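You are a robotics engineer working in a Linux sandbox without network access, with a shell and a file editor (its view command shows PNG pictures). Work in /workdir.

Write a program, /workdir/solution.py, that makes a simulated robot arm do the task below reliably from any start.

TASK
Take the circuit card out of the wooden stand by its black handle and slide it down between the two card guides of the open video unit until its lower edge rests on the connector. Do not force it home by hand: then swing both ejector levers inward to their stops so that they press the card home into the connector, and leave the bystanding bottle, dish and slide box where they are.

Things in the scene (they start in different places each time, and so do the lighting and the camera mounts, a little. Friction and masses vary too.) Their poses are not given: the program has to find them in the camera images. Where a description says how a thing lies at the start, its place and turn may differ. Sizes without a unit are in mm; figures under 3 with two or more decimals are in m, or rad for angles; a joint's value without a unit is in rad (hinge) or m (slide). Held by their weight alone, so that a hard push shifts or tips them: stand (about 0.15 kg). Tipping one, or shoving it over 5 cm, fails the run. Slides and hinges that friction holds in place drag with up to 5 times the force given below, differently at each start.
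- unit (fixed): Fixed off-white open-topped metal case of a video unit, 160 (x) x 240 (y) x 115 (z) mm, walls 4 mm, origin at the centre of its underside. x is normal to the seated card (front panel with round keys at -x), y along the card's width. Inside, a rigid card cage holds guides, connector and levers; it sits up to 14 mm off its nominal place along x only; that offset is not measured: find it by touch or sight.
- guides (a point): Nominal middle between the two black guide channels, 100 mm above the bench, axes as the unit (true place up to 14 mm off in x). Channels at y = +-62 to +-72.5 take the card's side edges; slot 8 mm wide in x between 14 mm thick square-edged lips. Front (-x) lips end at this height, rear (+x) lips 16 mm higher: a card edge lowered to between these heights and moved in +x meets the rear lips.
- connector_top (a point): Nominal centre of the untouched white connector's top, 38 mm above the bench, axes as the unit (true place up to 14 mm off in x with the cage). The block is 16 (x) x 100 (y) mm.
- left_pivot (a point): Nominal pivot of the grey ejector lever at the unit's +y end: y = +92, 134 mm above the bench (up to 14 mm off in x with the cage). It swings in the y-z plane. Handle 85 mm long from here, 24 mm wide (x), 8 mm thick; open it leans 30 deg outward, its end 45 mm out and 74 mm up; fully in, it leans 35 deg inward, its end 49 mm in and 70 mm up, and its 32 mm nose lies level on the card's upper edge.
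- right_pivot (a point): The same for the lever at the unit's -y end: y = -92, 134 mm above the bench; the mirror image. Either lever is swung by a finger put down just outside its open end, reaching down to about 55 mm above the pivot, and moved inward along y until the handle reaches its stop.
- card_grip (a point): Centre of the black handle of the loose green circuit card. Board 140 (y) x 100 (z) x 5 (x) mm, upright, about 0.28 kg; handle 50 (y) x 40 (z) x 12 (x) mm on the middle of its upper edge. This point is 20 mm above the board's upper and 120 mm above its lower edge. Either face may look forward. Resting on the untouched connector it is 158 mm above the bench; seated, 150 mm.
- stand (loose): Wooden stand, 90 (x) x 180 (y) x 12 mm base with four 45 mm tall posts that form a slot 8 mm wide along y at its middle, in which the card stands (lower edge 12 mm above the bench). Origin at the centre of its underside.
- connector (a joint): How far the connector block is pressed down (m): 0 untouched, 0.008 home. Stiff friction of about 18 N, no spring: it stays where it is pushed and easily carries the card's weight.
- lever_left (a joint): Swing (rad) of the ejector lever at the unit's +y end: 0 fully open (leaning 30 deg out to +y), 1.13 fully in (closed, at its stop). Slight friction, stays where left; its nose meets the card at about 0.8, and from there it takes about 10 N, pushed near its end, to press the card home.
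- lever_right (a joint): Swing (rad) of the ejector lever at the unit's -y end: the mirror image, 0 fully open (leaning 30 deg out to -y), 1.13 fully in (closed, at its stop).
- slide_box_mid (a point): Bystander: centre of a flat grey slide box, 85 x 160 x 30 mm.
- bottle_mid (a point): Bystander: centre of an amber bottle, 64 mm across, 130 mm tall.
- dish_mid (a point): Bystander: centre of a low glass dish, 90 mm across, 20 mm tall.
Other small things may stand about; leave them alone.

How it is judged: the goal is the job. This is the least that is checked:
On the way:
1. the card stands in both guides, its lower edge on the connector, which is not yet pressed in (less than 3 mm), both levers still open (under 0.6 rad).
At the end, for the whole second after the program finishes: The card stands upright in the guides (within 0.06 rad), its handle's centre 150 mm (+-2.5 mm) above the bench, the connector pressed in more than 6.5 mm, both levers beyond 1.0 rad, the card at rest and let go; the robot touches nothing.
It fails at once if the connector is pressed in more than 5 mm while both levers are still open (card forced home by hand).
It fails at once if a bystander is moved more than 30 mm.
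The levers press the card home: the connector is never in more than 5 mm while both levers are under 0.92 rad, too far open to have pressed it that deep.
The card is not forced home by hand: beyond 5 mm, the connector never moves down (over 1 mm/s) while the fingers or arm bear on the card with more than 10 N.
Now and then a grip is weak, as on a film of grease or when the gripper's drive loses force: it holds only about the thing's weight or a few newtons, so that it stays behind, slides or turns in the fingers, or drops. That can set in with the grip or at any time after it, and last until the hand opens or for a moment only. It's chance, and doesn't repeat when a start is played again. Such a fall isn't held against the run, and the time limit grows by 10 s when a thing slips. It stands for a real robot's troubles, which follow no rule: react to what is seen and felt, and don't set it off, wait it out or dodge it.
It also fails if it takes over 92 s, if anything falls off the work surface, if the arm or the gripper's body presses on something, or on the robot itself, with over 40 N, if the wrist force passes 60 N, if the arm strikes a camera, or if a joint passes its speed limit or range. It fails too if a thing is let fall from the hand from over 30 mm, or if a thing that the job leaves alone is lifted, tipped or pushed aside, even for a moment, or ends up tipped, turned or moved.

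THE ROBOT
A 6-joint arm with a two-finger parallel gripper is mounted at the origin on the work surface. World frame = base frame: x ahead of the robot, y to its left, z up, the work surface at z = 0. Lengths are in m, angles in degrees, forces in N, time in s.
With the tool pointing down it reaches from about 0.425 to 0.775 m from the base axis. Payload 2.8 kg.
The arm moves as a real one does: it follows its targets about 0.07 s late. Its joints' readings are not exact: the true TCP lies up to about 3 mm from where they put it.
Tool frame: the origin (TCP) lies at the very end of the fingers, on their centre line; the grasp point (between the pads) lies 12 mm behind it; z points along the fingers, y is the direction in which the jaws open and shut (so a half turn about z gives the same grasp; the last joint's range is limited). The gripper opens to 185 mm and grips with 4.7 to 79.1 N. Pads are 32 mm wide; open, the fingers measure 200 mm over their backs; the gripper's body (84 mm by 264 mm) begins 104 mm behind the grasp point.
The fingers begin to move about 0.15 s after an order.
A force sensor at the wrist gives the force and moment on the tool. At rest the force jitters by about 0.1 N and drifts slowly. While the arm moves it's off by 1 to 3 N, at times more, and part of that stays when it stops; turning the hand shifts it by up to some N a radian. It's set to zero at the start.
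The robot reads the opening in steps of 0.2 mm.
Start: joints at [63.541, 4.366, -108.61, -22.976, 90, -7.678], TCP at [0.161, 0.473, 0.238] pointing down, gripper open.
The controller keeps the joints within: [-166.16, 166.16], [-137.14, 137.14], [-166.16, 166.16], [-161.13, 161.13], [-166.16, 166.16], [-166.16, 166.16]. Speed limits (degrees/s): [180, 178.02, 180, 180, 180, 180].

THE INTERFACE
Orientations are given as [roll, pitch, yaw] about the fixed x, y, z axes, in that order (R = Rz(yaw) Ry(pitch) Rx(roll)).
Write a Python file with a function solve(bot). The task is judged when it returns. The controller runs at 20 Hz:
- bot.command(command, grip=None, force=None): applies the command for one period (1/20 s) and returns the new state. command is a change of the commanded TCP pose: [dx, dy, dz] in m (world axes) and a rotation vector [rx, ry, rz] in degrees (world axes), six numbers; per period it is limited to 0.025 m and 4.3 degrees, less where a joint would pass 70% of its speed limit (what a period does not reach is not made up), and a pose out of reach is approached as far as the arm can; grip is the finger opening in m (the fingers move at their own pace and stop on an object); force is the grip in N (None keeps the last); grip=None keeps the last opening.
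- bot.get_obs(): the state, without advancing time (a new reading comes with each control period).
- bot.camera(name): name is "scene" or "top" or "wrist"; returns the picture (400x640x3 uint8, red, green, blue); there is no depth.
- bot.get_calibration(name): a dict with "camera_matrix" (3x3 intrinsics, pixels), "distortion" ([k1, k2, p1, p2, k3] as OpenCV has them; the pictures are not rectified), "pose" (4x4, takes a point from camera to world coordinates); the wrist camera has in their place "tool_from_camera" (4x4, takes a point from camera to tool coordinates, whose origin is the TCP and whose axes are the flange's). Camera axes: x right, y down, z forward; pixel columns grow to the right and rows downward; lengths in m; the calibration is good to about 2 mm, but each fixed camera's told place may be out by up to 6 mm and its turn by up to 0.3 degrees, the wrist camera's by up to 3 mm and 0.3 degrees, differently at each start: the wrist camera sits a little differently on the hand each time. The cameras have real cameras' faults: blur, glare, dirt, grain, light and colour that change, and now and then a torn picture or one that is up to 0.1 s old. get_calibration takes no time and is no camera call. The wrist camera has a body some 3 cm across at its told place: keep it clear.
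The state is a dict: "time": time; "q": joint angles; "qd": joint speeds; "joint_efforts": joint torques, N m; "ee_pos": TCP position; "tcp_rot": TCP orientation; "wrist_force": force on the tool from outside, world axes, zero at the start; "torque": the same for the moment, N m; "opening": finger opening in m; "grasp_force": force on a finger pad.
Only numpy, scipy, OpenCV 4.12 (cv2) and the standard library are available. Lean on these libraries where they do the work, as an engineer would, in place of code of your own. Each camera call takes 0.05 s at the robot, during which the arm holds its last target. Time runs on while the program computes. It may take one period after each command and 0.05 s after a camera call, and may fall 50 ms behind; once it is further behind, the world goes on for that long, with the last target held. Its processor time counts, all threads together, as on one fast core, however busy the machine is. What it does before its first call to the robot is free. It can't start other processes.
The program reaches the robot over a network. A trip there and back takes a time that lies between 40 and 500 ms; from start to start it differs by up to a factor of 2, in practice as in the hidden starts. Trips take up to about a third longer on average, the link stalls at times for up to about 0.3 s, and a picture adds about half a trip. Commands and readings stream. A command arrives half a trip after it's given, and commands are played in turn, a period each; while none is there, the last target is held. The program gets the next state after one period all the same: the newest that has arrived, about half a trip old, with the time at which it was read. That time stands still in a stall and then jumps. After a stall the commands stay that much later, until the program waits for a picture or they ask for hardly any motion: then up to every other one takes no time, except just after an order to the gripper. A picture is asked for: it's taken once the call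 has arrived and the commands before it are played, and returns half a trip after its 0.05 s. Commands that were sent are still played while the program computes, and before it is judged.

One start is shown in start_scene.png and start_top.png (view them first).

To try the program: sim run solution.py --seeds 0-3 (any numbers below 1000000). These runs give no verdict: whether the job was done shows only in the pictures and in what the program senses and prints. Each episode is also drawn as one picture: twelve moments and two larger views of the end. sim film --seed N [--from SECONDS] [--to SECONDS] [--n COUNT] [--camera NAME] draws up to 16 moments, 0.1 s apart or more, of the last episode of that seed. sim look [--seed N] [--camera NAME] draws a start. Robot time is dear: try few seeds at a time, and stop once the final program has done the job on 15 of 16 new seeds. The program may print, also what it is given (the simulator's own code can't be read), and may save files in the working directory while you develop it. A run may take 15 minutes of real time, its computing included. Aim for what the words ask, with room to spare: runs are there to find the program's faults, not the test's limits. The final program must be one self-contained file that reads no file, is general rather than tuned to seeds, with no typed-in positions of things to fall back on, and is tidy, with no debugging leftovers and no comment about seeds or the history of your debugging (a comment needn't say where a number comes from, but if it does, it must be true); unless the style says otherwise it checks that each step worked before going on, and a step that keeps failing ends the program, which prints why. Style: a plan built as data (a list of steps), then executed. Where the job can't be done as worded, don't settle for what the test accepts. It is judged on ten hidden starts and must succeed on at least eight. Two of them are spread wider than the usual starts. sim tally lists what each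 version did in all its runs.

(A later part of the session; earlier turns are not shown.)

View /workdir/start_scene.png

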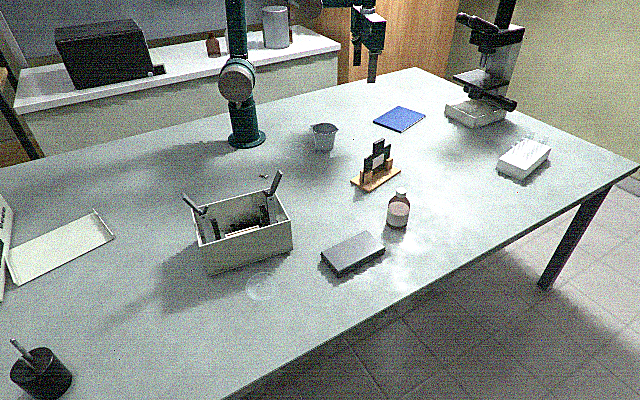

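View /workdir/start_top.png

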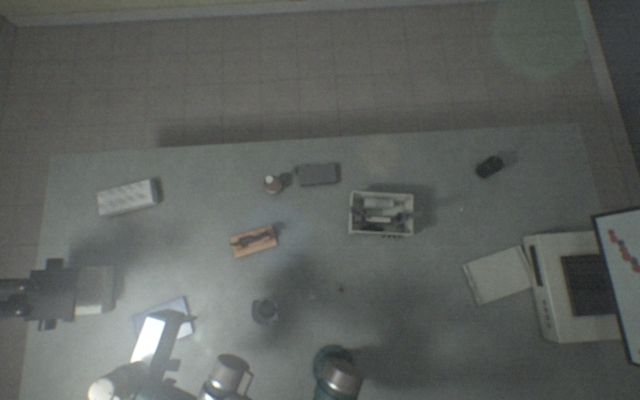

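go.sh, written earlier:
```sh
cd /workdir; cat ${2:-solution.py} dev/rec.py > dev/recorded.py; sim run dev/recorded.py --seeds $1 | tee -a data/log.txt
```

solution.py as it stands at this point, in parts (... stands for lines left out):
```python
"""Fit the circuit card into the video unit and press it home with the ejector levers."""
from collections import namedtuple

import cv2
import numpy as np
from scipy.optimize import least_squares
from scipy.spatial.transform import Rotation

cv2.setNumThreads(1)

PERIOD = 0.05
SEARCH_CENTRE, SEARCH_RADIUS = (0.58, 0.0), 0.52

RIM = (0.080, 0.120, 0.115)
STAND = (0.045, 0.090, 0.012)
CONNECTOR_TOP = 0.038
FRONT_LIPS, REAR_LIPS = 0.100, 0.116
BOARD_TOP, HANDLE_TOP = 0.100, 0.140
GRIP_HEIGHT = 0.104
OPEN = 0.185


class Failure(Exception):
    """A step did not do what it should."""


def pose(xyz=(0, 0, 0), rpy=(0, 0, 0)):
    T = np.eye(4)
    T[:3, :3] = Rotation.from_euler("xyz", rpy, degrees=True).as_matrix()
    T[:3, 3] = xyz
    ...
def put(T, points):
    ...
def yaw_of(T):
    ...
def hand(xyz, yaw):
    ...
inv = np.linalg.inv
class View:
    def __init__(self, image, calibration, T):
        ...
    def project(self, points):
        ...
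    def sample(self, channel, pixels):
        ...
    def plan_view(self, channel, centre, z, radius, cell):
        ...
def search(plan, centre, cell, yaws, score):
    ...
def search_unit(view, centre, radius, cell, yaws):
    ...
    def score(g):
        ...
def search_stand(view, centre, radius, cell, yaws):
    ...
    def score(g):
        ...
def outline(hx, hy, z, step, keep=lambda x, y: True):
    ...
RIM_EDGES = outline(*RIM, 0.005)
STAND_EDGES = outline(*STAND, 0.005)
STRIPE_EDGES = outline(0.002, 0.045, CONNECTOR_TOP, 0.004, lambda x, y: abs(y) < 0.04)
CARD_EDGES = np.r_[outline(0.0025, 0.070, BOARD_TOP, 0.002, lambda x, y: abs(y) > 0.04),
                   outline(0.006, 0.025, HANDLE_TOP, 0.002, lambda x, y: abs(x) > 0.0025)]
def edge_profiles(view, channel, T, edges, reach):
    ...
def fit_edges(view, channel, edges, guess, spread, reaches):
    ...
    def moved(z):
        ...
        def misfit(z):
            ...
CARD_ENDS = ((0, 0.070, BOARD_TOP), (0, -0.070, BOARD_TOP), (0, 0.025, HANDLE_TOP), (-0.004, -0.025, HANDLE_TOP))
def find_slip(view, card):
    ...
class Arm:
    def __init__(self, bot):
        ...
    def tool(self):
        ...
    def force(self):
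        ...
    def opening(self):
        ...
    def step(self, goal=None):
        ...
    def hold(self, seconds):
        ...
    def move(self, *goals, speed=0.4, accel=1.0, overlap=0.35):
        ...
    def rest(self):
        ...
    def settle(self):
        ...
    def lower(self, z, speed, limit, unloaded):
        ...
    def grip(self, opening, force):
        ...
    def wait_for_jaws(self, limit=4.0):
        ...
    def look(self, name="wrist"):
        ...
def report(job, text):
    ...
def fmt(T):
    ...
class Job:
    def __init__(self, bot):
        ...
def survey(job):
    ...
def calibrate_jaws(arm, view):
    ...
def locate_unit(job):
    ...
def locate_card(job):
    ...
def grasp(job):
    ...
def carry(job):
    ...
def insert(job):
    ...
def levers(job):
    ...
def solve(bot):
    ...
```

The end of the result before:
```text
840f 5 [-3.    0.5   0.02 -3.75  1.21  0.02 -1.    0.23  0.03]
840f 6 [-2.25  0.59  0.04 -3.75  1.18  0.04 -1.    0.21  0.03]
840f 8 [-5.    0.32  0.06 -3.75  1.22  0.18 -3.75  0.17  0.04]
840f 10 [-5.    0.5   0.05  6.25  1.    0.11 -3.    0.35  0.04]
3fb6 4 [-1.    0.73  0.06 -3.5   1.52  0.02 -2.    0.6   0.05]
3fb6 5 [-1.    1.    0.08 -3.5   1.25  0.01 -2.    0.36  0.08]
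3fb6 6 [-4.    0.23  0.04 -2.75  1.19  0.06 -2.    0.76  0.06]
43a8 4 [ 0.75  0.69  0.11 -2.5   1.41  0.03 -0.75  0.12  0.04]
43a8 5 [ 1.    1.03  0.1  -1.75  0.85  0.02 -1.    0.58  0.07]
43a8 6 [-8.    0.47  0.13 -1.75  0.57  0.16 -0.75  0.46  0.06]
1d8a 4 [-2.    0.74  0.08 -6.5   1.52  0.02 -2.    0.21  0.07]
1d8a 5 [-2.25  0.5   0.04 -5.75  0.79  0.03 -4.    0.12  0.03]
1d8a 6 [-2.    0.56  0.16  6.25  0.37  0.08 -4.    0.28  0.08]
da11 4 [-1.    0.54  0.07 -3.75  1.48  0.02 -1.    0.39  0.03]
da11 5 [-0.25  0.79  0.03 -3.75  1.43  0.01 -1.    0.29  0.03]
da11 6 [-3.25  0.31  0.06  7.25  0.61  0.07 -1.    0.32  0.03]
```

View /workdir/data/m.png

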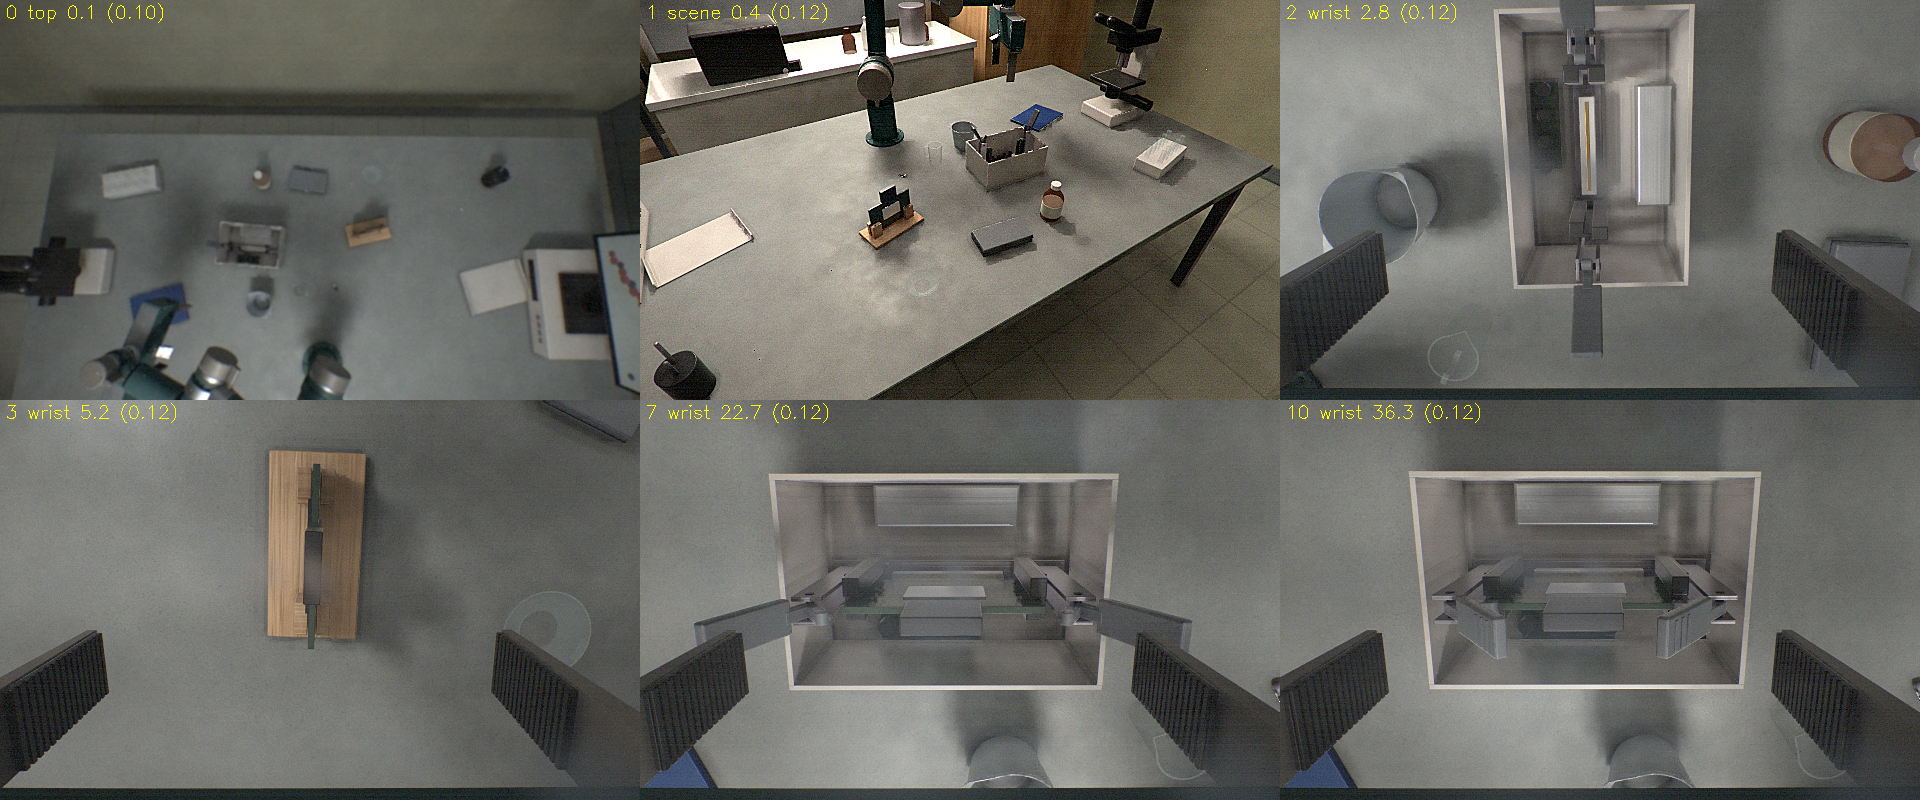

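```bash
cd /workdir; cat > solution.py <<'E'
"""Fit the circuit card into the video unit and press it home with the ejector levers.

The fixed cameras find the unit and the stand roughly; edge fits in the wrist camera's
pictures place them, the card and the card cage to a fraction of a millimetre. The card is
lowered under a force guard until it touches the connector. The jaws then swing each lever
most of the way and finally squeeze both at once, so the grip force limits the press.

Lengths are in m, angles in degrees, forces in N. Poses are 4x4 matrices. The card's frame
is at the middle of its lower edge, with x normal to the board.
"""
from collections import Counter, namedtuple

import cv2
import numpy as np
from numpy.linalg import inv, norm
from scipy.optimize import least_squares
from scipy.spatial.transform import Rotation

cv2.setNumThreads(1)

PERIOD = 0.05
OPEN = 0.185
WRIST_RANGE = 156            # usable part of the last joint's range
WORKSPACE = ((0.55, 0.0), 0.56)  # centre and half width of the square searched for things

RIM = (0.080, 0.120, 0.115)  # half sizes and height of the unit's rim
BASE = (0.045, 0.090, 0.012)  # the same for the stand's base
POST_TOP = 0.057
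CONNECTOR_TOP, FRONT_LIPS, REAR_LIPS = 0.038, 0.100, 0.116
BOARD_TOP, HANDLE_TOP = 0.100, 0.140

GRIP_HEIGHT = 0.104          # finger ends above the card's lower edge
GRIP_FORCE = 40
CARRY_HEIGHT = 0.16          # card's lower edge: clears rim and bottle even if it has slid
LANE = 0.04                  # the card passes the levers this far in front of or behind them
ABOVE_LEVERS, ON_LEVERS = 0.232, 0.192  # heights of the finger ends
OUTSIDE_OPEN, OUTSIDE_SWUNG = 0.148, 0.085  # a finger's y: outside an open lever, after its swing
CLOSED_SPAN = 0.112          # jaw opening across both levers at their stops


class Failure(Exception):
    """A step did not do what it should."""


class CardLost(Failure):
    """The card is no longer between the fingers."""


# ---------------------------------------------------------------- geometry

def pose(xyz=(0, 0, 0), rpy=(0, 0, 0)):
    T = np.eye(4)
    T[:3, :3] = Rotation.from_euler("xyz", rpy, degrees=True).as_matrix()
    T[:3, 3] = xyz
    return T


def put(T, points):
    return np.asarray(points, float) @ T[:3, :3].T + T[:3, 3]


def yaw_of(T):
    return np.degrees(np.arctan2(T[1, 0], T[0, 0]))


def at_height(T, z):
    return pose((0, 0, z - T[2, 3])) @ T


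def hand(xyz, yaw):
    """Tool pointing down: at yaw 90 the jaws close along x, at yaw 0 along y."""
    return pose(xyz, (180, 0, yaw))


def wrist_angle(tool):
    """About where the last joint stands with the tool pointing down at this pose."""
    bearing = np.degrees(np.arctan2(tool[1, 3], tool[0, 3]))
    return (bearing - 8 - yaw_of(tool) + 180) % 360 - 180


def within_wrist_range(frame, yaw):
    """The frame of a symmetric thing, turned by half a turn if the wrist needs that."""
    if abs(wrist_angle(frame @ hand((0, 0, 0), yaw))) < WRIST_RANGE - 6:
        return frame
    return frame @ pose(rpy=(0, 0, 180))


# ---------------------------------------------------------------- vision

class View:
    """A picture with its camera model and the colour channels that the fits use."""

    def __init__(self, image, calibration, camera_pose):
        self.T = camera_pose
        self.K = np.array(calibration["camera_matrix"], float)
        self.distortion = np.array(calibration["distortion"], float)
        self.colour = cv2.GaussianBlur(image.astype(np.float32), (0, 0), 0.7)
        self.colour /= self.colour.mean() + 10
        red, green, blue = cv2.split(self.colour)
        self.bright, self.warm, self.dark = (red + green + blue) / 3, red - blue, -red

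    def project(self, points):
        p = put(inv(self.T), np.reshape(points, (-1, 3)))
        x, y = p[:, 0] / p[:, 2], p[:, 1] / p[:, 2]
        k1, k2, p1, p2, k3 = self.distortion
        r = np.minimum(x * x + y * y, 1.5)
        f = 1 + r * (k1 + r * (k2 + r * k3))
        bent = np.c_[x * f + 2 * p1 * x * y + p2 * (r + 2 * x * x),
                     y * f + p1 * (r + 2 * y * y) + 2 * p2 * x * y]
        return bent * np.diag(self.K)[:2] + self.K[:2, 2]

    def sample(self, channel, pixels):
        return cv2.remap(channel, pixels.astype(np.float32), None, cv2.INTER_LINEAR,
                         borderMode=cv2.BORDER_REPLICATE)

    def plan_view(self, channel, z, centre, half_width, cell):
        """The channel as seen from straight above on the level plane at height z."""
        n = round(half_width / cell)
        x, y = np.meshgrid(*[c + cell * np.arange(-n, n + 1) for c in centre])
        pixels = self.project(np.dstack([x, y, np.full_like(x, z)]))
        return self.sample(channel, pixels.reshape(*x.shape, 2))


def search(plans, score, centre, cell, yaws):
    """Poses on the bench at which the plan views score best together, best first."""
    n = len(plans[0]) // 2
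    slack = np.ones((2 * len(plans) - 1,) * 2, np.uint8)  # the cameras disagree a little
    found = []
    for yaw in yaws:
        M = cv2.getRotationMatrix2D((n, n), float(yaw), 1)
        total = sum(cv2.dilate(score(cv2.warpAffine(p, M, p.shape, borderMode=cv2.BORDER_REPLICATE)), slack)
                    for p in plans)
        _, value, _, at = cv2.minMaxLoc(total)
        found.append((value, *np.add(centre, (cv2.invertAffineTransform(M) @ [*at, 1] - n) * cell), yaw))
    poses = []
    for _, x, y, yaw in sorted(found, reverse=True):
        if all(norm(T[:2, 3] - (x, y)) > 0.08 for T in poses):
            poses.append(pose((x, y, 0), (0, 0, yaw)))
    return poses


def search_unit(views, centre, half_width, cell, yaws):
    """Look for the rim: four thin bright lines."""
    hx, hy = (round((h - 0.0021) / cell) for h in RIM[:2])

    def score(g):
        total = 0
        for axis, half, window in ((1, hx, (2, 2 * hy - 1)), (0, hy, (2 * hx - 1, 2))):
            ridge = g - np.maximum(np.roll(g, 3, axis), np.roll(g, -3, axis))
            line = cv2.blur(np.clip(ridge, -0.05, 0.15), window)
            total = total + np.roll(line, half, axis) + np.roll(line, -half - 1, axis)
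        return total

    plans = [np.log(v.plan_view(v.bright, RIM[2], centre, half_width, cell) + 0.1) for v in views]
    return search(plans, score, centre, cell, yaws)


def search_stand(views, centre, half_width, cell, yaws):
    """Look for the stand's base: a rectangle of warmer colour than its surroundings."""
    inner = tuple(2 * round(h / cell) + 1 for h in BASE[:2])
    outer = tuple(n + 8 for n in inner)

    def score(g):
        a, b = (cv2.boxFilter(g, -1, size, normalize=False) for size in (inner, outer))
        return a / float(np.prod(inner)) - (b - a) / float(np.prod(outer) - np.prod(inner))

    plans = [v.plan_view(v.warm / (v.bright + 0.1), BASE[2], centre, half_width, cell) for v in views]
    return search([np.clip(p - np.median(p), 0, 0.5) for p in plans], score, centre, cell, yaws)


def outline(hx, hy, z, step, keep=lambda x, y: True):
    """Points on a level rectangle, each followed by its outward direction."""
    def spaced(half):
        count = max(3, round(2 * half / step))
        return half * (2 * (np.arange(count) + 0.5) / count - 1)

    rows = [(s * hx, y, z, s, 0, 0) for s in (-1, 1) for y in spaced(hy)]
    rows += [(x, s * hy, z, 0, s, 0) for s in (-1, 1) for x in spaced(hx)]
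    return np.array([row for row in rows if keep(*row[:2])])


RIM_EDGES = outline(*RIM, 0.005)
BASE_EDGES = outline(*BASE, 0.005)
STRIPE_EDGES = outline(0.002, 0.045, CONNECTOR_TOP, 0.004, lambda x, y: abs(y) < 0.04)
CARD_EDGES = np.r_[outline(0.0025, 0.070, BOARD_TOP, 0.002, lambda x, y: abs(y) > 0.04),
                   outline(0.006, 0.025, HANDLE_TOP, 0.002, lambda x, y: abs(x) > 0.0025)]
HELD_MARKS = ((0, 0.070, BOARD_TOP), (-0.0035, -0.025, HANDLE_TOP))  # ends seen past the fingers


def fit_edges(view, channel, edges, guess, spread, reaches):
    """Move a pose until its edges lie where the channel drops going outward.

    spread is how far the guess may be out along and about its own axes (0: not at all), and
    reaches are the search distances in pixels, one per round. Returns the pose and the
    share of the edge points that were found within a pixel of it.
    """
    points, outward = edges[:, :3], edges[:, 3:]
    spread = np.array(spread, float)
    free = np.flatnonzero(spread)

    def moved(z):
        change = np.zeros(6)
        change[free] = z * spread[free]
        return guess @ pose(change[:3], change[3:])

    def misfit(z):
        return ((view.project(put(moved(z), points)) - target) * normal).sum(1)[found]

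    z = np.zeros(len(free))
    for reach in reaches:
        at, along, out = (view.project(put(moved(z), points + 1e-3 * d))
                          for d in (0, np.cross((0, 0, 1), outward), outward))
        normal = (along - at)[:, ::-1] * (1, -1)
        normal *= (np.sign((normal * (out - at)).sum(1)) / norm(normal, axis=1))[:, None]
        steps = np.arange(-reach - 1, reach + 1.01, 0.25)
        values = view.sample(channel, at[:, None] + steps[None, :, None] * normal[:, None])
        drop = cv2.blur(values[:, :-8] - values[:, 8:], (3, 1))
        peak = drop.argmax(1)
        found = (drop.max(1) > 0.03) & (peak > 0) & (peak < drop.shape[1] - 1)
        found &= ((at > 2) & (at < np.subtract(channel.shape[::-1], 3))).all(1)
        if found.sum() < 6:
            return guess, 0.0
        target = at + steps[peak + 4, None] * normal
        z = least_squares(lambda z: np.r_[misfit(z) / max(0.5, reach / 6), z], z,
                          loss="cauchy", max_nfev=8, xtol=1e-3, ftol=1e-3).x
    return moved(z), (abs(misfit(z)) < 1).sum() / len(edges)


def edge_near(view, pixel, reach):
    """The strongest level edge within reach rows of a pixel, or None if there is none."""
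    rows = np.arange(-reach - 1, reach + 1.01, 0.25)
    patch = np.stack(np.broadcast_arrays(pixel[0] + np.arange(-2, 3)[:, None], pixel[1] + rows), -1)
    profile = np.log(view.sample(view.colour, patch).mean(0) + 0.13)
    strength = norm(profile[8:] - profile[:-8], axis=1)
    inner = strength[1:-1]
    peaks = np.flatnonzero((inner >= strength[:-2]) & (inner >= strength[2:]) & (inner > 0.15))
    if len(peaks) == 0:
        return None
    return np.array((pixel[0], pixel[1] + rows[peaks[inner[peaks].argmax()] + 5]))


# ---------------------------------------------------------------- arm

class Arm:
    """Streams smooth, force-guarded motions and takes pictures."""

    def __init__(self, bot):
        self.bot = bot
        self.calibration = {name: bot.get_calibration(name) for name in ("top", "scene", "wrist")}
        self.mount = np.array(self.calibration["wrist"]["tool_from_camera"], float)
        self.state = bot.get_obs()
        self.fresh = True            # whether the last command brought a new reading
        self.goal = self.sent = self.tool
        self.trim = np.zeros(3)      # added to the goal so that the reading meets it
        self.order = {}              # gripper order to go with the next command

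    @property
    def tool(self):
        return pose(self.state["ee_pos"], self.state["tcp_rot"])

    @property
    def force(self):
        return np.array(self.state["wrist_force"], float)

    @property
    def opening(self):
        return self.state["opening"]

    @property
    def error(self):
        return self.goal[:3, 3] - self.tool[:3, 3]

    def step(self, goal=None):
        if goal is not None:
            self.goal = goal
        target = pose(self.trim) @ self.goal
        turn = Rotation.from_matrix(target[:3, :3] @ self.sent[:3, :3].T).as_rotvec(degrees=True)
        state = self.bot.command(np.r_[target[:3, 3] - self.sent[:3, 3], turn], **self.order)
        self.fresh = state["time"] > self.state["time"]
        self.state, self.sent, self.order = state, target, {}

    def hold(self, seconds):
        for _ in range(round(seconds / PERIOD)):
            self.step()

    def move(self, *goals, speed=0.4, accel=1.0, limit=15):
        """Go through the goals with rounded corners; fails if the force changes by limit."""
        legs, start, begin, clock = [], self.goal, self.goal, 0.0
        for goal in goals:
            shift = goal[:3, 3] - begin[:3, 3]
            turn = Rotation.from_matrix(goal[:3, :3] @ begin[:3, :3].T).as_rotvec(degrees=True)
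            if abs(wrist_angle(begin) - turn[2] - wrist_angle(goal)) > 180:
                turn *= 1 - 360 / norm(turn)  # the short way round passes the last joint's limit
            seconds = max(1.6 * norm(shift) / speed, np.sqrt(5 * norm(shift) / accel), 1.6 * norm(turn) / 75, 0.15)
            if legs:
                clock -= 0.35 * min(seconds, legs[-1][1])
            legs.append((clock, seconds, shift, turn))
            begin, clock = goal, clock + seconds
        unloaded = self.force
        for t in np.arange(1, np.ceil(clock / PERIOD) + 1) * PERIOD:
            T = start.copy()
            for since, seconds, shift, turn in legs:
                u = 0.5 - 0.5 * np.cos(np.pi * np.clip((t - since) / seconds, 0, 1))
                T[:3, :3] = Rotation.from_rotvec(u * turn, degrees=True).as_matrix() @ T[:3, :3]
                T[:3, 3] += u * shift
            self.step(T)
            if norm(self.force - unloaded) > limit:
                self.yield_to_contact()
                raise Failure("the hand ran into something")

    def yield_to_contact(self):
        """Take the goal back to where the tool was when the contact was felt."""
        self.step(pose(-np.clip(self.error, -0.012, 0.012)) @ self.goal)

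    def rest(self):
        """Wait until the arm has come to a stop."""
        self.hold(0.1)
        still = 0
        for _ in range(40):
            before = self.tool[:3, 3]
            self.step()
            if self.fresh:
                still = still + 1 if norm(self.tool[:3, 3] - before) < 1.5e-4 else 0
            if still >= (2 if norm(self.error) < 0.004 else 14):
                break

    def settle(self):
        """Come to rest and trim away what joint friction leaves of the level error."""
        self.rest()
        for _ in range(2):
            if norm(self.error[:2]) < 5e-4:
                break
            self.trim = self.trim + 0.7 * np.clip(self.error, -0.003, 0.003)
            self.hold(0.1)
            self.rest()

    def lower(self, z, speed, limit, unloaded):
        """Go straight down to height z; returns True if a contact stopped the tool first.

        The goal never gets far ahead of the last reading, which bounds the contact force
        however late the readings come.
        """
        lead = 0.0012 + 0.1 * speed
        for _ in range(round((3 * abs(self.goal[2, 3] - z) / speed + 2) / PERIOD)):
            if norm(self.force - unloaded) > limit:
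                self.yield_to_contact()
                return True
            if self.goal[2, 3] <= z + 1e-6:
                return False
            down = min(speed * PERIOD, self.goal[2, 3] - z, max(0, lead + self.error[2]))
            self.step(pose((0, 0, -down)) @ self.goal)
        return True

    def rise(self, z, **options):
        if self.goal[2, 3] < z - 0.001:
            self.move(at_height(self.goal, z), **options)

    def order_jaws(self, opening, force=GRIP_FORCE):
        self.order = {"grip": opening, "force": force}

    def jaws(self, opening, force=GRIP_FORCE):
        """Order the jaws and wait until they have got there or stopped on something."""
        self.order_jaws(opening, force)
        ordered, still = self.state["time"], 0
        for _ in range(80):
            before = self.opening
            self.step()
            if self.fresh:
                still = still + 1 if abs(self.opening - before) < 3e-4 else 0
            waited = self.state["time"] - ordered
            if abs(self.opening - opening) < 0.002 or (still >= 3 and waited > 0.6):
                break

    def look(self, name="wrist"):
        image = self.bot.camera(name)
        self.state = self.bot.get_obs()
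        calibration = self.calibration[name]
        camera_pose = self.tool @ self.mount if name == "wrist" else np.array(calibration["pose"], float)
        return View(image, calibration, camera_pose)

    def measure(self, fit, least, what):
        """The pose on which two wrist pictures agree; fit(view) gives a pose and its support."""
        poses = []
        for _ in range(5):
            T, share = fit(self.look())
            print("      ", what, np.round(np.r_[T[:3, 3] * 1e3, yaw_of(T)], 2), round(share, 2))
            if share < least:
                continue
            for other in poses:
                if norm(T[:2, 3] - other[:2, 3]) < 7e-4:
                    return pose((other[:3, 3] - T[:3, 3]) / 2) @ T
            poses.append(T)
        raise Failure(f"the wrist camera could not make out {what}")


# ---------------------------------------------------------------- steps

class Job:
    """What the steps know and hand on to each other."""

    def __init__(self, bot):
        self.arm = Arm(bot)
        self.unit_guesses, self.stand_guesses = [], []
        self.unit = self.stand = self.card = None
        self.cage_offset = 0.0
        self.held = None             # the card in the tool's frame
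        self.marks = []              # where the held card's ends were in the wrist picture
        self.route = []              # card poses from above the stand to beside the guides

    @property
    def cage(self):
        return self.unit @ pose((self.cage_offset, 0, 0))

    def carrying(self, card):
        """The tool pose that brings the held card to the given pose."""
        return card @ inv(self.held)

    def card_height(self):
        return (self.arm.tool @ self.held)[2, 3] - self.unit[2, 3]


def survey(job):
    views = [job.arm.look("top"), job.arm.look("scene")]
    area = (*WORKSPACE, 0.004, range(-90, 90, 3))
    job.unit_guesses = search_unit(views, *area)
    job.stand_guesses = search_stand(views, *area)


def next_guess(guesses, what):
    while guesses:
        guess = guesses.pop(0)
        if 0.36 < norm(guess[:2, 3]) < 0.80:
            return within_wrist_range(guess, 90)
    raise Failure(f"no {what} is seen within reach")


def calibrate_camera(arm):
    """Correct the wrist camera's place across the jaws from the ends of the open pads."""
    tips = outline(0.016, arm.opening / 2, 0, 0.002, lambda x, y: -0.013 < x < 0.009)
    tips[:, 3:] *= -1
    seen = arm.measure(lambda v: fit_edges(v, v.dark, tips, arm.tool, (0, 0.004, 0.004, 0, 0, 0), (12, 4, 2)),
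                       0.6, "the finger pads")
    arm.mount[1, 3] -= (inv(arm.tool) @ seen)[1, 3]


def fit_rim(view, guess):
    return fit_edges(view, view.bright, RIM_EDGES, guess, (0.01, 0.01, 0.004, 0, 0, 3), (8, 3, 2))


def fit_base(view, guess):
    return fit_edges(view, view.warm, BASE_EDGES, guess, (0.01, 0.01, 0, 0, 0, 3), (8, 3, 2))


def locate_unit(job):
    arm = job.arm
    rough = next_guess(job.unit_guesses, "video unit")
    arm.move(at_height(arm.goal, 0.30), rough @ hand((0, -0.015, 0.31), 90))
    arm.rest()
    calibrate_camera(arm)
    yaws = yaw_of(rough) + np.arange(-9, 9.1, 1.5)
    job.unit = arm.measure(lambda v: fit_rim(v, search_unit([v], rough[:2, 3], 0.19, 0.002, yaws)[0]),
                           0.65, "the unit's rim")
    cage = arm.measure(lambda v: fit_edges(v, v.warm, STRIPE_EDGES, job.unit, (0.02, 0, 0, 0, 0, 0), (20, 4, 2)),
                       0.6, "the connector")
    job.cage_offset = (inv(job.unit) @ cage)[0, 3]


def locate_stand(job):
    arm = job.arm
    rough = job.stand if job.stand is not None else next_guess(job.stand_guesses, "stand")
    job.stand = None
    arm.order_jaws(0.045)
    arm.move(at_height(arm.goal, max(arm.goal[2, 3], 0.26)), rough @ hand((0, -0.02, 0.26), 90))
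    arm.rest()
    yaws = yaw_of(rough) + np.arange(-12, 12.1, 1.5)

    def fit(view):
        return fit_base(view, at_height(search_stand([view], rough[:2, 3], 0.16, 0.002, yaws)[0], job.unit[2, 3]))

    job.stand = arm.measure(fit, 0.6, "the stand")


def locate_card(job):
    def fit(view):
        fits = [fit_edges(view, view.dark, CARD_EDGES, job.stand @ pose((0, y, BASE[2])),
                          (0.002, 0.004, 0.002, 0, 0, 1), (6, 3, 2)) for y in (-0.006, 0, 0.006)]
        return max(fits, key=lambda f: f[1])

    job.card = job.arm.measure(fit, 0.45, "the card in the stand")


def grasp(job):
    arm = job.arm
    arm.jaws(0.045)
    arm.move(job.card @ hand((0, 0, HANDLE_TOP + 0.025), 90), job.card @ hand((0, 0, GRIP_HEIGHT), 90), accel=0.6)
    arm.settle()
    job.held = inv(arm.tool) @ job.card
    arm.jaws(0)
    if not 0.009 < arm.opening < 0.015:
        raise Failure(f"the jaws closed to {arm.opening * 1e3:.0f} mm, not on the handle")
    card = arm.measure(lambda v: fit_edges(v, v.dark, CARD_EDGES, arm.tool @ job.held,
                                           (0.002, 0, 0, 0, 0, 0.5), (5, 2)), 0.25, "the gripped card")
    job.held = inv(arm.tool) @ card
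    view = arm.look()
    job.marks = [edge_near(view, pixel, 9) for pixel in view.project(put(card, HELD_MARKS))]
    print("       marks", job.marks, view.project(put(card, HELD_MARKS)).tolist())
    if any(mark is None for mark in job.marks):
        raise Failure("the gripped card's ends are not where they should be")


def check_hold(job):
    """Fails unless the card is still where it was in the hand."""
    for _ in range(3):
        if job.arm.opening < 0.008:
            raise CardLost("the card fell out of the fingers")
        view = job.arm.look()
        print("       hold", [edge_near(view, mark, 1.5) for mark in job.marks], job.arm.state["grasp_force"], job.arm.force)
        if all(edge_near(view, mark, 1.5) is not None for mark in job.marks):
            return
    raise Failure("the card has slipped in the fingers")


def lift(job):
    job.arm.move(pose((0, 0, 0.012)) @ job.arm.goal, accel=0.4)
    job.arm.rest()
    check_hold(job)


def carry(job):
    """Bring the card past the levers, to just in front of or behind the guides."""
    x, y = (inv(job.cage) @ job.card)[:2, 3]
    outward = np.sign(job.cage[:2, 0] @ job.cage[:2, 3])
    side = np.sign(x) if norm(job.cage[:2, 3]) > 0.47 else outward
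    share = min(1, 0.24 / max(abs(y), 1e-6))
    gate = (side * max(LANE, side * x * share), y * share, CARRY_HEIGHT)
    job.route = [at_height(job.card, CARRY_HEIGHT), job.cage @ pose(gate),
                 job.cage @ pose((side * LANE, 0, CARRY_HEIGHT))]
    job.arm.move(*map(job.carrying, job.route))
    job.arm.rest()
    check_hold(job)
    job.unit = job.arm.measure(lambda v: fit_rim(v, job.unit), 0.5, "the unit's rim")


def insert(job):
    """Lower the card into the guides until it touches the connector."""
    arm = job.arm
    front = -np.sign(job.cage[:2, 0] @ job.cage[:2, 3])
    offset = np.zeros(2)

    def over_slot(z):
        return job.carrying(job.cage @ pose((*offset, z)))

    arm.move(over_slot(0.15), speed=0.08, limit=7)
    for sideways in (0, 0, 0, 0.002, -0.002):
        offset[1] = sideways
        arm.move(over_slot(REAR_LIPS + 0.006), speed=0.08)
        arm.settle()
        if arm.opening < 0.008:
            raise CardLost("the card fell out of the fingers")
        unloaded = arm.force
        touched = (arm.lower(over_slot(FRONT_LIPS - 0.006)[2, 3], 0.02, 4, unloaded)
                   or arm.lower(over_slot(CONNECTOR_TOP + 0.006)[2, 3], 0.025, 5, unloaded)
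                   or arm.lower(over_slot(CONNECTOR_TOP - 0.004)[2, 3], 0.004, 3.5, unloaded))
        height = job.card_height()
        print("       touched", touched, height, arm.force - unloaded, arm.opening, arm.state["grasp_force"])
        if arm.opening < 0.008:
            raise CardLost("the card fell out of the fingers")
        if height < FRONT_LIPS - 0.005:
            job.sure = touched and abs(height - CONNECTOR_TOP) < 0.003
            return
        arm.move(over_slot(REAR_LIPS + 0.006), speed=0.05, limit=40)
        offset[0] += 0.0015 * front * np.sign(height - (FRONT_LIPS + REAR_LIPS) / 2)
    raise Failure("the card does not go into the guides")


def release(job):
    arm = job.arm
    arm.jaws(0.04)
    if arm.opening < 0.03:
        raise Failure("the jaws do not open")
    arm.rise(ABOVE_LEVERS)


def face_levers(job):
    """Turn the jaws across the levers and place the unit anew with the hand turned so."""
    arm = job.arm
    cage = within_wrist_range(job.cage, 0)
    job.unit = at_height(pose(job.unit[:3, 3], (0, 0, yaw_of(cage))), job.unit[2, 3])
    job.cage_offset = (inv(job.unit) @ cage)[0, 3]
    arm.rise(ABOVE_LEVERS)
    arm.order_jaws(OPEN)
    arm.move(job.cage @ hand((0, 0, ABOVE_LEVERS), 0))
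    arm.rest()
    job.unit = arm.measure(lambda v: fit_rim(v, job.unit), 0.6, "the unit's rim")


def reach_levers(job, y):
    """Put the open jaws down to the levers' handles, with their middle at y."""
    arm = job.arm
    arm.rise(ABOVE_LEVERS)
    arm.order_jaws(OPEN)
    arm.move(job.cage @ hand((0, y, ABOVE_LEVERS), 0))
    arm.jaws(OPEN)
    arm.move(job.cage @ hand((0, y, ON_LEVERS), 0), speed=0.06, limit=8)


def swing_lever(job, side):
    """Swing one lever to just short of the card, far enough for the jaws to span both."""
    middle = OUTSIDE_OPEN - OPEN / 2
    span = 2 * (OUTSIDE_SWUNG - middle)
    reach_levers(job, side * middle)
    job.arm.jaws(span, 12)
    if job.arm.opening > span + 0.008:
        raise Failure("the lever stopped short")
    job.arm.jaws(span + 0.012, 12)


def press_home(job):
    """Squeeze both levers, harder and harder, until they stand at their stops."""
    arm = job.arm
    reach_levers(job, 0)
    arm.rest()
    unloaded = arm.force
    for force in (12, 25, 40, 55, 70):
        before = arm.opening
        arm.jaws(CLOSED_SPAN - 0.02, force)
        across = (arm.force - unloaded) @ job.cage[:3, 1]
        print("       squeeze", arm.opening, arm.state["grasp_force"], across, arm.force - unloaded)
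        if arm.opening < CLOSED_SPAN - 0.012:
            raise Failure("the jaws did not meet both levers")
        if abs(across) > 0.3 * force:
            arm.move(job.cage @ pose((0, 0.0015 * np.sign(across), 0)) @ inv(job.cage) @ arm.goal)
        elif force >= 40 and arm.opening < CLOSED_SPAN + 0.007 and before - arm.opening < 0.0015:
            return
        if norm(arm.force - unloaded) > 35:
            break
    raise Failure(f"the levers stopped {arm.opening * 1e3:.0f} mm apart, short of their stops")


def withdraw(job):
    arm = job.arm
    arm.jaws(0.15)
    arm.rise(ABOVE_LEVERS + 0.03)
    arm.rest()
    arm.look()


# ---------------------------------------------------------------- ways back from a failed step

def set_down(job):
    """Lower the card until the stand's base carries it, and let go."""
    arm = job.arm
    for shift in (0, 0.0015, -0.003):
        arm.move(pose(job.stand[:3, 0] * shift) @ arm.goal)
        arm.settle()
        arm.lower(job.carrying(job.card)[2, 3] - 0.002, 0.03, 5, arm.force)
        print("       set down", job.card_height())
        if job.card_height() < POST_TOP - 0.004 or arm.opening < 0.008:
            break
        arm.move(pose((0, 0, 0.006)) @ arm.goal, limit=40)
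    arm.jaws(0.045)


def put_back(job):
    """Take the card back to the stand, where it comes to rest straight for a new grasp."""
    arm = job.arm
    arm.rise(job.carrying(job.route[-1])[2, 3], speed=0.1, limit=30)
    arm.move(*map(job.carrying, job.route[::-1]))
    arm.rest()
    stand = arm.measure(lambda v: fit_base(v, job.stand), 0.4, "the stand")
    job.stand, job.card = stand, stand @ pose((0, 0, BASE[2]))
    arm.move(job.carrying(at_height(job.card, 0.115)))
    set_down(job)


def let_go(job):
    job.arm.jaws(0.045)


def open_jaws(job):
    job.arm.jaws(OPEN)


# ---------------------------------------------------------------- plan

Step = namedtuple("Step", "name action undo resume", defaults=(None, None))
TRIES = 3

PLAN = [
    Step("survey the bench", survey),
    Step("locate the unit", locate_unit),
    Step("locate the stand", locate_stand),
    Step("locate the card", locate_card, resume="locate the stand"),
    Step("grasp the card", grasp, let_go, "locate the stand"),
    Step("lift the card", lift, set_down, "locate the stand"),
    Step("carry the card", carry, put_back, "locate the stand"),
    Step("insert the card", insert, put_back, "locate the stand"),
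    Step("release the card", release),
    Step("face the levers", face_levers),
    Step("swing the left lever", lambda job: swing_lever(job, 1), open_jaws),
    Step("swing the right lever", lambda job: swing_lever(job, -1), open_jaws),
    Step("press the card home", press_home, open_jaws, "face the levers"),
    Step("withdraw", withdraw),
]


def solve(bot):
    job = Job(bot)
    names = [step.name for step in PLAN]
    failures = Counter()
    index = 0
    while index < len(PLAN):
        step = PLAN[index]
        try:
            step.action(job)
            print(f"{job.arm.state['time']:5.1f} s  {step.name}: done")
            index += 1
        except Failure as failure:
            print(f"{job.arm.state['time']:5.1f} s  {step.name}: {failure}")
            failures[step.name] += 1
            if isinstance(failure, CardLost):
                job.arm.look("scene"), job.arm.look("top"), job.arm.look()
                return
            if failures[step.name] >= TRIES:
                print(f"Giving up: '{step.name}' failed {TRIES} times.")
                return
            if step.undo:
                step.undo(job)
            index = names.index(step.resume or step.name)
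E
cat > dev/t5.py <<'E'
import sys,pickle,time,glob; sys.path.insert(0,'.')
from solution import *
for f in sorted(glob.glob('data/r_*.pkl')):
    L=pickle.load(open(f,'rb')); V=[View(i,L['cal'][n],np.array(L['cal'][n]['pose'])) for n,i,_,_ in L['im'][:2]]
    t=time.time(); area=(*WORKSPACE,0.004,range(-90,90,3))
    g=lambda r:[np.round(np.r_[T[:2,3]*1e3,yaw_of(T)]).astype(int).tolist() for T in r[:2]]
    print(f,g(search_unit(V,*area)),g(search_stand(V,*area)),round(time.time()-t,2),'scene only',g(search_unit(V[1:],*area))[0],g(search_stand(V[1:],*area))[0])
E
python3 dev/t5.py
```

```text
data/r_1d8a.pkl [[448, 278, -3], [31, 464, -84]] [[522, -190, 15]] 0.48 scene only [453, 281, -3] [529, -189, 12]
data/r_3fb6.pkl [[523, 239, -15], [23, 463, -84]] [[518, -272, 0]] 0.42 scene only [524, 243, -12] [522, -268, 0]
data/r_43a8.pkl [[415, -291, -6], [26, 521, -87]] [[459, 171, -12]] 0.32 scene only [418, -300, -6] [463, 170, -12]
data/r_840f.pkl [[505, -265, 15], [321, -331, -72]] [[575, 248, 18]] 0.44 scene only [510, -268, 15] [581, 241, 18]
data/r_da11.pkl [[423, -85, -9], [306, 505, -72]] [[562, 148, 0]] 0.44 scene only [424, -81, -9] [566, 152, 0]
```

```bash
cd /workdir; cat > dev/cyc.py <<'E'
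_cycle = PLAN[2:7] + [Step("put back", put_back)]
PLAN = PLAN[:2] + [s._replace(name=s.name + str(k), resume=s.resume and s.resume + str(k)) for k in (1, 2) for s in _cycle] + PLAN[2:]
E
cat solution.py dev/cyc.py > dev/v.py; bash dev/go.sh 8-10 dev/v.py
```

```text
seed 8: ran (74.81 s, 0.15 s of it while the program computed)
  peaks (forces smoothed over 0.04 s; joint_speed as a share of its limit): {'wrist_N': 18.75, 'joint_speed': 0.45}
  printed:
      0.2 s  survey the bench: done
           the finger pads [398.54 313.82 312.52  99.03] 1.0
           the finger pads [398.65 313.92 312.33  99.04] 1.0
           the unit's rim [388.85 336.39   0.36   9.31] 0.94
           the unit's rim [388.6  336.25   0.33   9.3 ] 0.94
           the connector [388.55 336.29   0.35   9.3 ] 1.0
           the connector [388.67 336.31   0.35   9.3 ] 1.0
      2.8 s  locate the unit: done
           the stand [ 513.1  -164.18    0.35   14.4 ] 0.98
           the stand [ 513.05 -164.09    0.35   14.39] 0.97
      5.5 s  locate the stand1: done
           the card in the stand [ 512.04 -161.55   12.77   14.51] 0.92
           the card in the stand [ 511.97 -161.56   12.98   14.47] 0.94
      5.7 s  locate the card1: done
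           the gripped card [ 512.14 -161.77   13.18   14.42] 0.55
           the gripped card [ 512.23 -161.83   13.27   14.39] 0.53
           marks [array([294.528, 110.96 ]), array([283.376, 344.039])] [[294.5284720146627, 110.71027407153011], [283.3761997168848, 346.28936246477224]]
      9.0 s  grasp the card1: done
           hold [array([294.528, 110.96 ]), array([283.376, 344.039])] 39.99803066253662 [ 1.081  0.017 -3.015]
      9.8 s  lift the card1: done
           hold [array([294.528, 110.21 ]), array([283.376, 344.039])] 39.99818801879883 [ 1.077 -0.416 -2.667]
           the unit's rim [388.17 336.93  -0.14   9.36] 0.83
           the unit's rim [388.15 336.8   -0.28   9.35] 0.82
     12.8 s  carry the card1: done
           the stand [ 511.31 -164.84    0.35   14.33] 0.83
           the stand [ 511.36 -165.37    0.35   14.27] 0.83
           set down 0.013003954710787708
     21.1 s  put back1: done
           the stand [ 511.9  -164.97   -0.21   14.33] 0.95
           the stand [ 511.92 -164.93   -0.21   14.34] 0.95
     22.6 s  locate the stand2: done
           the card in the stand [ 512.77 -165.6    13.55   14.42] 0.96
           the card in the stand [ 513.06 -165.69   13.91   14.41] 0.89
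     22.8 s  locate the card2: done
           the gripped card [ 512.73 -165.71   13.71   14.31] 0.52
           the gripped card [ 512.76 -165.68   13.71   14.31] 0.5
           marks [array([294.613, 110.014]), array([283.458, 342.898])] [[294.6131594203466, 109.76401800406168], [283.45751811652565, 345.3975470004576]]
     26.1 s  grasp the card2: done
           hold [array([294.613, 110.014]), array([283.458, 342.898])] 39.99930739402771 [ 0.914 -0.319 -3.031]
     26.9 s  lift the card2: done
           hold [array([294.613, 110.014]), array([283.458, 342.898])] 39.99993145465851 [ 0.819 -0.342 -2.688]
           the unit's rim [388.22 336.71  -0.45   9.33] 0.82
           the unit's rim [388.3  336.66  -0.28   9.33] 0.82
     29.8 s  carry the card2: done
           the stand [ 511.73 -165.09   -0.21   14.22] 0.86
           the stand [ 512.   -165.16   -0.21   14.18] 0.84
           set down 0.01404348078208213
     38.5 s  put back2: done
           the stand [ 512.81 -165.42   -0.36   14.25] 0.95
           the stand [ 512.82 -165.36   -0.36   14.26] 0.95
     40.0 s  locate the stand: done
           the card in the stand [ 514.25 -165.5    12.91   14.26] 0.82
           the card in the stand [ 514.11 -165.73   13.22   14.42] 0.87
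     40.2 s  locate the card: done
           the gripped card [ 514.06 -165.58   12.99   14.29] 0.54
           the gripped card [ 514.05 -165.59   12.99   14.3 ] 0.55
           marks [array([294.85 , 109.104]), array([283.73 , 342.993])] [[294.8502460246615, 109.35419311449766], [283.72983416837565, 344.7431541569638]]
     43.0 s  grasp the card: done
           hold [array([294.85 , 109.104]), array([283.73 , 342.993])] 39.995763301849365 [ 0.983 -0.211 -3.121]
     43.9 s  lift the card: done
           hold [array([294.85 , 109.104]), array([283.73 , 342.993])] 39.99571681022644 [ 1.171 -0.188 -2.982]
           the unit's rim [388.23 336.78  -0.35   9.34] 0.83
           the unit's rim [388.28 336.76  -0.29   9.34] 0.82
     46.9 s  carry the card: done
           touched True 0.039347542522439966 [-4.397 -3.288  6.934] 0.011781 39.99903738498688
     56.8 s  insert the card: done
     57.9 s  release the card: done
           the unit's rim [386.06 337.45   0.07   9.33] 0.94
           the unit's rim [386.13 337.49   0.33   9.32] 0.94
     60.3 s  face the levers: done
     63.3 s  swing the left lever: done
     67.0 s  swing the right lever: done
           squeeze 0.10939499999999999 8.496739856454951 7.1243694799186565 [ 1.787  7.513 -4.333]
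           squeeze 0.108647 20.761408713151468 5.625752905119888 [-0.507  5.618  1.368]
           squeeze 0.108086 31.928835067665204 6.564152171945046 [ 0.77   6.778 -2.67 ]
     71.9 s  press the card home: done
     73.4 s  withdraw: done
    data/r_5aab.pkl
seed 9: ran (80.14 s, 0.15 s of it while the program computed)
  peaks (forces smoothed over 0.04 s; joint_speed as a share of its limit): {'wrist_N': 9.9, 'joint_speed': 0.46}
  printed:
      0.2 s  survey the bench: done
           the finger pads [ 448.28 -216.95  312.26   98.99] 1.0
           the finger pads [ 448.37 -217.    312.38   98.99] 1.0
           the unit's rim [ 445.04 -207.94    1.02    9.08] 0.94
           the unit's rim [ 444.81 -207.8     0.55    9.05] 0.95
           the connector [ 443.26 -208.14    0.79    9.05] 1.0
           the connector [ 443.19 -208.15    0.79    9.05] 1.0
      4.6 s  locate the unit: done
           the stand [603.07 112.21   0.79  -7.52] 0.94
           the stand [603.29 112.26   0.79  -7.54] 0.95
      6.5 s  locate the stand1: done
           the card in the stand [603.86 115.79  12.85  -7.63] 0.95
           the card in the stand [603.86 115.76  12.5   -7.66] 0.95
      6.7 s  locate the card1: done
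           the gripped card [603.8  115.51  12.68  -7.62] 0.6
           the gripped card [603.77 115.53  12.67  -7.61] 0.6
           marks [array([298.972, 108.084]), array([288.845, 342.99 ])] [[298.9719275691159, 107.83416229372023], [288.8454540186247, 343.98986810772794]]
     10.2 s  grasp the card1: done
           hold [array([298.972, 107.834]), None] 9.847374558448792 [-0.005  0.114 -0.276]
           hold [array([298.972, 107.834]), None] 9.84769955277443 [-0.157  0.157 -0.204]
           hold [array([298.972, 107.834]), None] 9.847446978092194 [-0.082  0.042 -0.131]
     11.2 s  lift the card1: the card has slipped in the fingers
           set down 0.012295078822351549
           the stand [603.56 112.32   0.79  -7.53] 0.94
           the stand [603.54 112.31   0.79  -7.55] 0.94
     14.9 s  locate the stand1: done
           the card in the stand [603.07 115.83  12.97  -7.76] 0.97
           the card in the stand [602.8  115.74  12.55  -7.69] 0.95
     15.1 s  locate the card1: done
           the gripped card [603.48 115.61  12.54  -7.63] 0.61
           the gripped card [603.47 115.62  12.56  -7.62] 0.6
           marks [array([298.972, 111.011]), array([289.043, 344.   ])] [[298.97202902038356, 110.01113620558696], [289.0434424897336, 344.49954742560544]]
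     18.6 s  grasp the card1: done
           hold [array([298.972, 111.011]), array([289.043, 344.   ])] 39.98981237411499 [-0.044 -0.275 -2.343]
     19.3 s  lift the card1: done
           hold [array([298.972, 111.011]), array([289.043, 345.   ])] 39.98988926410675 [-0.184  0.482 -2.42 ]
           the unit's rim [ 444.75 -207.6     0.44    9.11] 0.82
           the unit's rim [ 444.74 -207.75    0.44    9.07] 0.82
     22.4 s  carry the card1: done
           the stand [601.74 112.53   0.79  -7.77] 0.81
           the stand [601.58 112.54   0.79  -7.8 ] 0.82
           set down 0.012403717224050386
     30.5 s  put back1: done
           the stand [602.53 112.22   0.44  -7.55] 0.94
           the stand [602.56 112.32   0.44  -7.61] 0.93
     32.0 s  locate the stand2: done
           the card in the stand [603.37 112.46  12.85  -7.75] 0.84
           the card in the stand [603.08 112.42  12.32  -7.71] 0.89
     32.3 s  locate the card2: done
           the gripped card [603.12 112.46  12.42  -7.68] 0.59
           the gripped card [603.13 112.46  12.42  -7.68] 0.6
           marks [array([298.955, 109.01 ]), array([288.707, 344.064])] [[298.9552656784756, 109.25965558124946], [288.7071452581977, 344.5642572318003]]
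     34.9 s  grasp the card2: done
           hold [array([298.955, 109.01 ]), array([288.707, 344.064])] 39.9868780374527 [-0.208 -0.125 -2.382]
     35.7 s  lift the card2: done
           hold [array([298.955, 110.01 ]), array([288.707, 344.814])] 39.98704791069031 [-0.224  0.322 -2.365]
           the unit's rim [ 444.81 -207.57    0.39    9.1 ] 0.83
           the unit's rim [ 444.8  -207.58    0.38    9.09] 0.83
     38.9 s  carry the card2: done
           the stand [602.38 112.48   0.44  -7.82] 0.82
           the stand [602.36 112.42   0.44  -7.8 ] 0.82
           set down 0.012600559735372592
     46.8 s  put back2: done
           the stand [603.35 112.52   0.39  -7.7 ] 0.94
           the stand [603.32 112.28   0.39  -7.73] 0.95
     48.4 s  locate the stand: done
           the card in the stand [604.57 112.81  13.78  -7.89] 0.81
           the card in the stand [604.54 112.74  13.14  -8.02] 0.81
     48.6 s  locate the card: done
           the gripped card [604.28 112.8   13.02  -7.94] 0.61
           the gripped card [604.27 112.8   13.02  -7.94] 0.6
           marks [array([298.874, 109.821]), array([288.877, 342.987])] [[298.8743355279616, 108.82136777524458], [288.8768135393838, 343.9866447152582]]
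     51.2 s  grasp the card: done
           hold [array([298.874, 109.821]), array([288.877, 342.987])] 39.99575436115265 [-0.284 -0.113 -2.326]
     52.0 s  lift the card: done
           hold [array([298.874, 110.071]), array([288.877, 343.987])] 39.99564170837402 [-0.305  0.34  -2.35 ]
           the unit's rim [ 444.8  -207.54    0.39    9.08] 0.83
           the unit's rim [ 444.78 -207.56    0.37    9.09] 0.83
     55.3 s  carry the card: done
           touched True 0.038701178016892886 [-0.789  0.989  4.938] 0.011781 39.99721169471741
     62.3 s  insert the card: done
     63.4 s  release the card: done
           the unit's rim [ 444.98 -207.97    0.68    9.09] 0.93
           the unit's rim [ 444.93 -207.97    0.65    9.06] 0.92
     65.8 s  face the levers: done
     68.8 s  swing the left lever: done
     72.6 s  swing the right lever: done
           squeeze 0.11033 9.155336294597873 1.480969580589286 [-0.787  1.374 -2.408]
           squeeze 0.109582 18.907704517175148 0.6367278622719612 [ 0.35   0.701 -5.496]
           squeeze 0.10902099999999999 30.02872472628951 -1.166670736346356 [ 2.073 -0.851 -9.221]
     77.3 s  press the card home: done
     78.8 s  withdraw: done
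    data/r_c36c.pkl
seed 10: ran (77.23 s, 0.39 s of it while the program computed)
  peaks (forces smoothed over 0.04 s; joint_speed as a share of its limit): {'wrist_N': 13.51, 'joint_speed': 0.41}
  printed:
      0.2 s  survey the bench: done
           the finger pads [471.52 140.66 310.48  77.99] 1.0
           the finger pads [471.63 140.72 310.59  77.99] 1.0
           the unit's rim [477.99 150.53  -1.7  -12.45] 0.92
           the unit's rim [477.87 150.48  -1.82 -12.44] 0.93
           the connector [490.11 147.82  -1.76 -12.44] 1.0
           the connector [490.14 147.81  -1.76 -12.44] 1.0
      3.5 s  locate the unit: done
           the stand [ 437.58 -319.7    -1.76  -10.12] 0.94
           the stand [ 437.56 -319.67   -1.76  -10.12] 0.94
      6.0 s  locate the stand1: done
           the card in the stand [ 438.67 -316.9    10.79  -10.16] 0.98
           the card in the stand [ 438.88 -317.08   11.15  -10.15] 0.98
      6.2 s  locate the card1: done
           the gripped card [ 438.97 -317.54   10.97  -10.08] 0.56
           the gripped card [ 438.93 -317.66   10.98  -10.07] 0.56
           marks [array([291.895, 109.789]), array([281.36 , 342.115])] [[291.8946653421044, 109.78884911534655], [281.35962394132025, 344.6153049086965]]
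      9.8 s  grasp the card1: done
           hold [array([291.895, 110.039]), array([281.36 , 342.115])] 39.998400807380676 [-0.149  0.002 -3.733]
     10.6 s  lift the card1: done
           hold [array([291.895, 110.039]), array([281.36 , 342.115])] 39.99878704547882 [-0.019 -0.234 -3.367]
           the unit's rim [477.72 150.88  -1.84 -12.43] 0.82
           the unit's rim [477.81 150.82  -1.69 -12.41] 0.82
     13.5 s  carry the card1: done
           the stand [ 435.96 -318.51   -1.76  -10.2 ] 0.83
           the stand [ 436.25 -318.84   -1.76  -10.19] 0.83
           set down 0.012694668961068953
     22.8 s  put back1: done
           the stand [ 435.95 -318.49   -1.76  -10.05] 0.95
           the stand [ 436.28 -318.68   -1.76  -10.07] 0.95
     24.4 s  locate the stand2: done
           the card in the stand [ 436.84 -319.52   10.55  -10.2 ] 0.95
           the card in the stand [ 436.86 -319.52   10.54  -10.17] 0.95
     24.6 s  locate the card2: done
           the gripped card [ 436.86 -319.56   10.52  -10.09] 0.55
           the gripped card [ 436.87 -319.56   10.53  -10.1 ] 0.52
           marks [array([291.778, 108.901]), array([281.106, 342.073])] [[291.7779050781398, 109.15130072616653], [281.1055475583754, 344.07337469400795]]
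     27.5 s  grasp the card2: done
           hold [array([291.778, 108.901]), array([281.106, 342.073])] 39.98628795146942 [-0.04  -0.124 -3.476]
     28.3 s  lift the card2: done
           hold [array([291.778, 108.901]), array([281.106, 342.073])] 39.98641312122345 [-0.203 -0.197 -3.099]
           the unit's rim [477.86 150.73  -1.75 -12.43] 0.82
           the unit's rim [477.82 150.65  -1.82 -12.44] 0.82
     31.2 s  carry the card2: done
           the stand [ 435.12 -317.97   -1.76  -10.14] 0.84
           the stand [ 435.07 -318.23   -1.76  -10.19] 0.84
           set down 0.012275295283781889
     40.2 s  put back2: done
           the stand [ 435.56 -318.77   -1.78  -10.12] 0.95
           the stand [ 435.65 -318.79   -1.78  -10.14] 0.95
     41.7 s  locate the stand: done
           the card in the stand [ 435.73 -319.14   11.12  -10.19] 0.98
           the card in the stand [ 435.89 -319.16   11.25  -10.18] 0.98
     42.0 s  locate the card: done
           the gripped card [ 435.77 -319.18   11.2   -10.1 ] 0.56
           the gripped card [ 435.77 -319.19   11.21  -10.1 ] 0.54
           marks [array([291.825, 109.902]), array([281.131, 343.075])] [[291.82462929594004, 110.40160043323289], [281.1308621965555, 346.0745317153758]]
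     45.2 s  grasp the card: done
           hold [array([291.825, 109.902]), array([281.131, 343.075])] 39.972601532936096 [-0.123 -0.256 -3.234]
     46.0 s  lift the card: done
           hold [array([291.825, 110.152]), array([281.131, 343.075])] 39.972047209739685 [-0.147 -0.371 -3.443]
           the unit's rim [477.75 150.83  -1.85 -12.43] 0.82
           the unit's rim [477.8  150.84  -1.66 -12.42] 0.82
     49.0 s  carry the card: done
           touched True 0.03898969436274231 [-0.692 -0.026  4.54 ] 0.011781 39.98053729534149
     58.9 s  insert the card: done
     60.0 s  release the card: done
           the unit's rim [476.5  153.66  -1.89 -12.4 ] 0.94
           the unit's rim [476.48 153.75  -1.82 -12.39] 0.94
     62.6 s  face the levers: done
     65.7 s  swing the left lever: done
     69.5 s  swing the right lever: done
           squeeze 0.1122 9.281415785089848 -1.4501934462904733 [-1.423 -1.172 -1.778]
           squeeze 0.111452 19.197824330767617 -1.5243772821009494 [-0.767 -1.392 -4.263]
           squeeze 0.11089099999999999 30.480969482450746 -0.9695777809463039 [ 0.522 -1.107 -7.709]
     74.3 s  press the card home: done
     75.8 s  withdraw: done
    data/r_596d.pkl
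seed 8 drawn, picture: /workdir/pics/film_12_8.png
seed 9 drawn, picture: /workdir/pics/film_12_9.png
seed 10 drawn, picture: /workdir/pics/film_12_10.png
3 run
```

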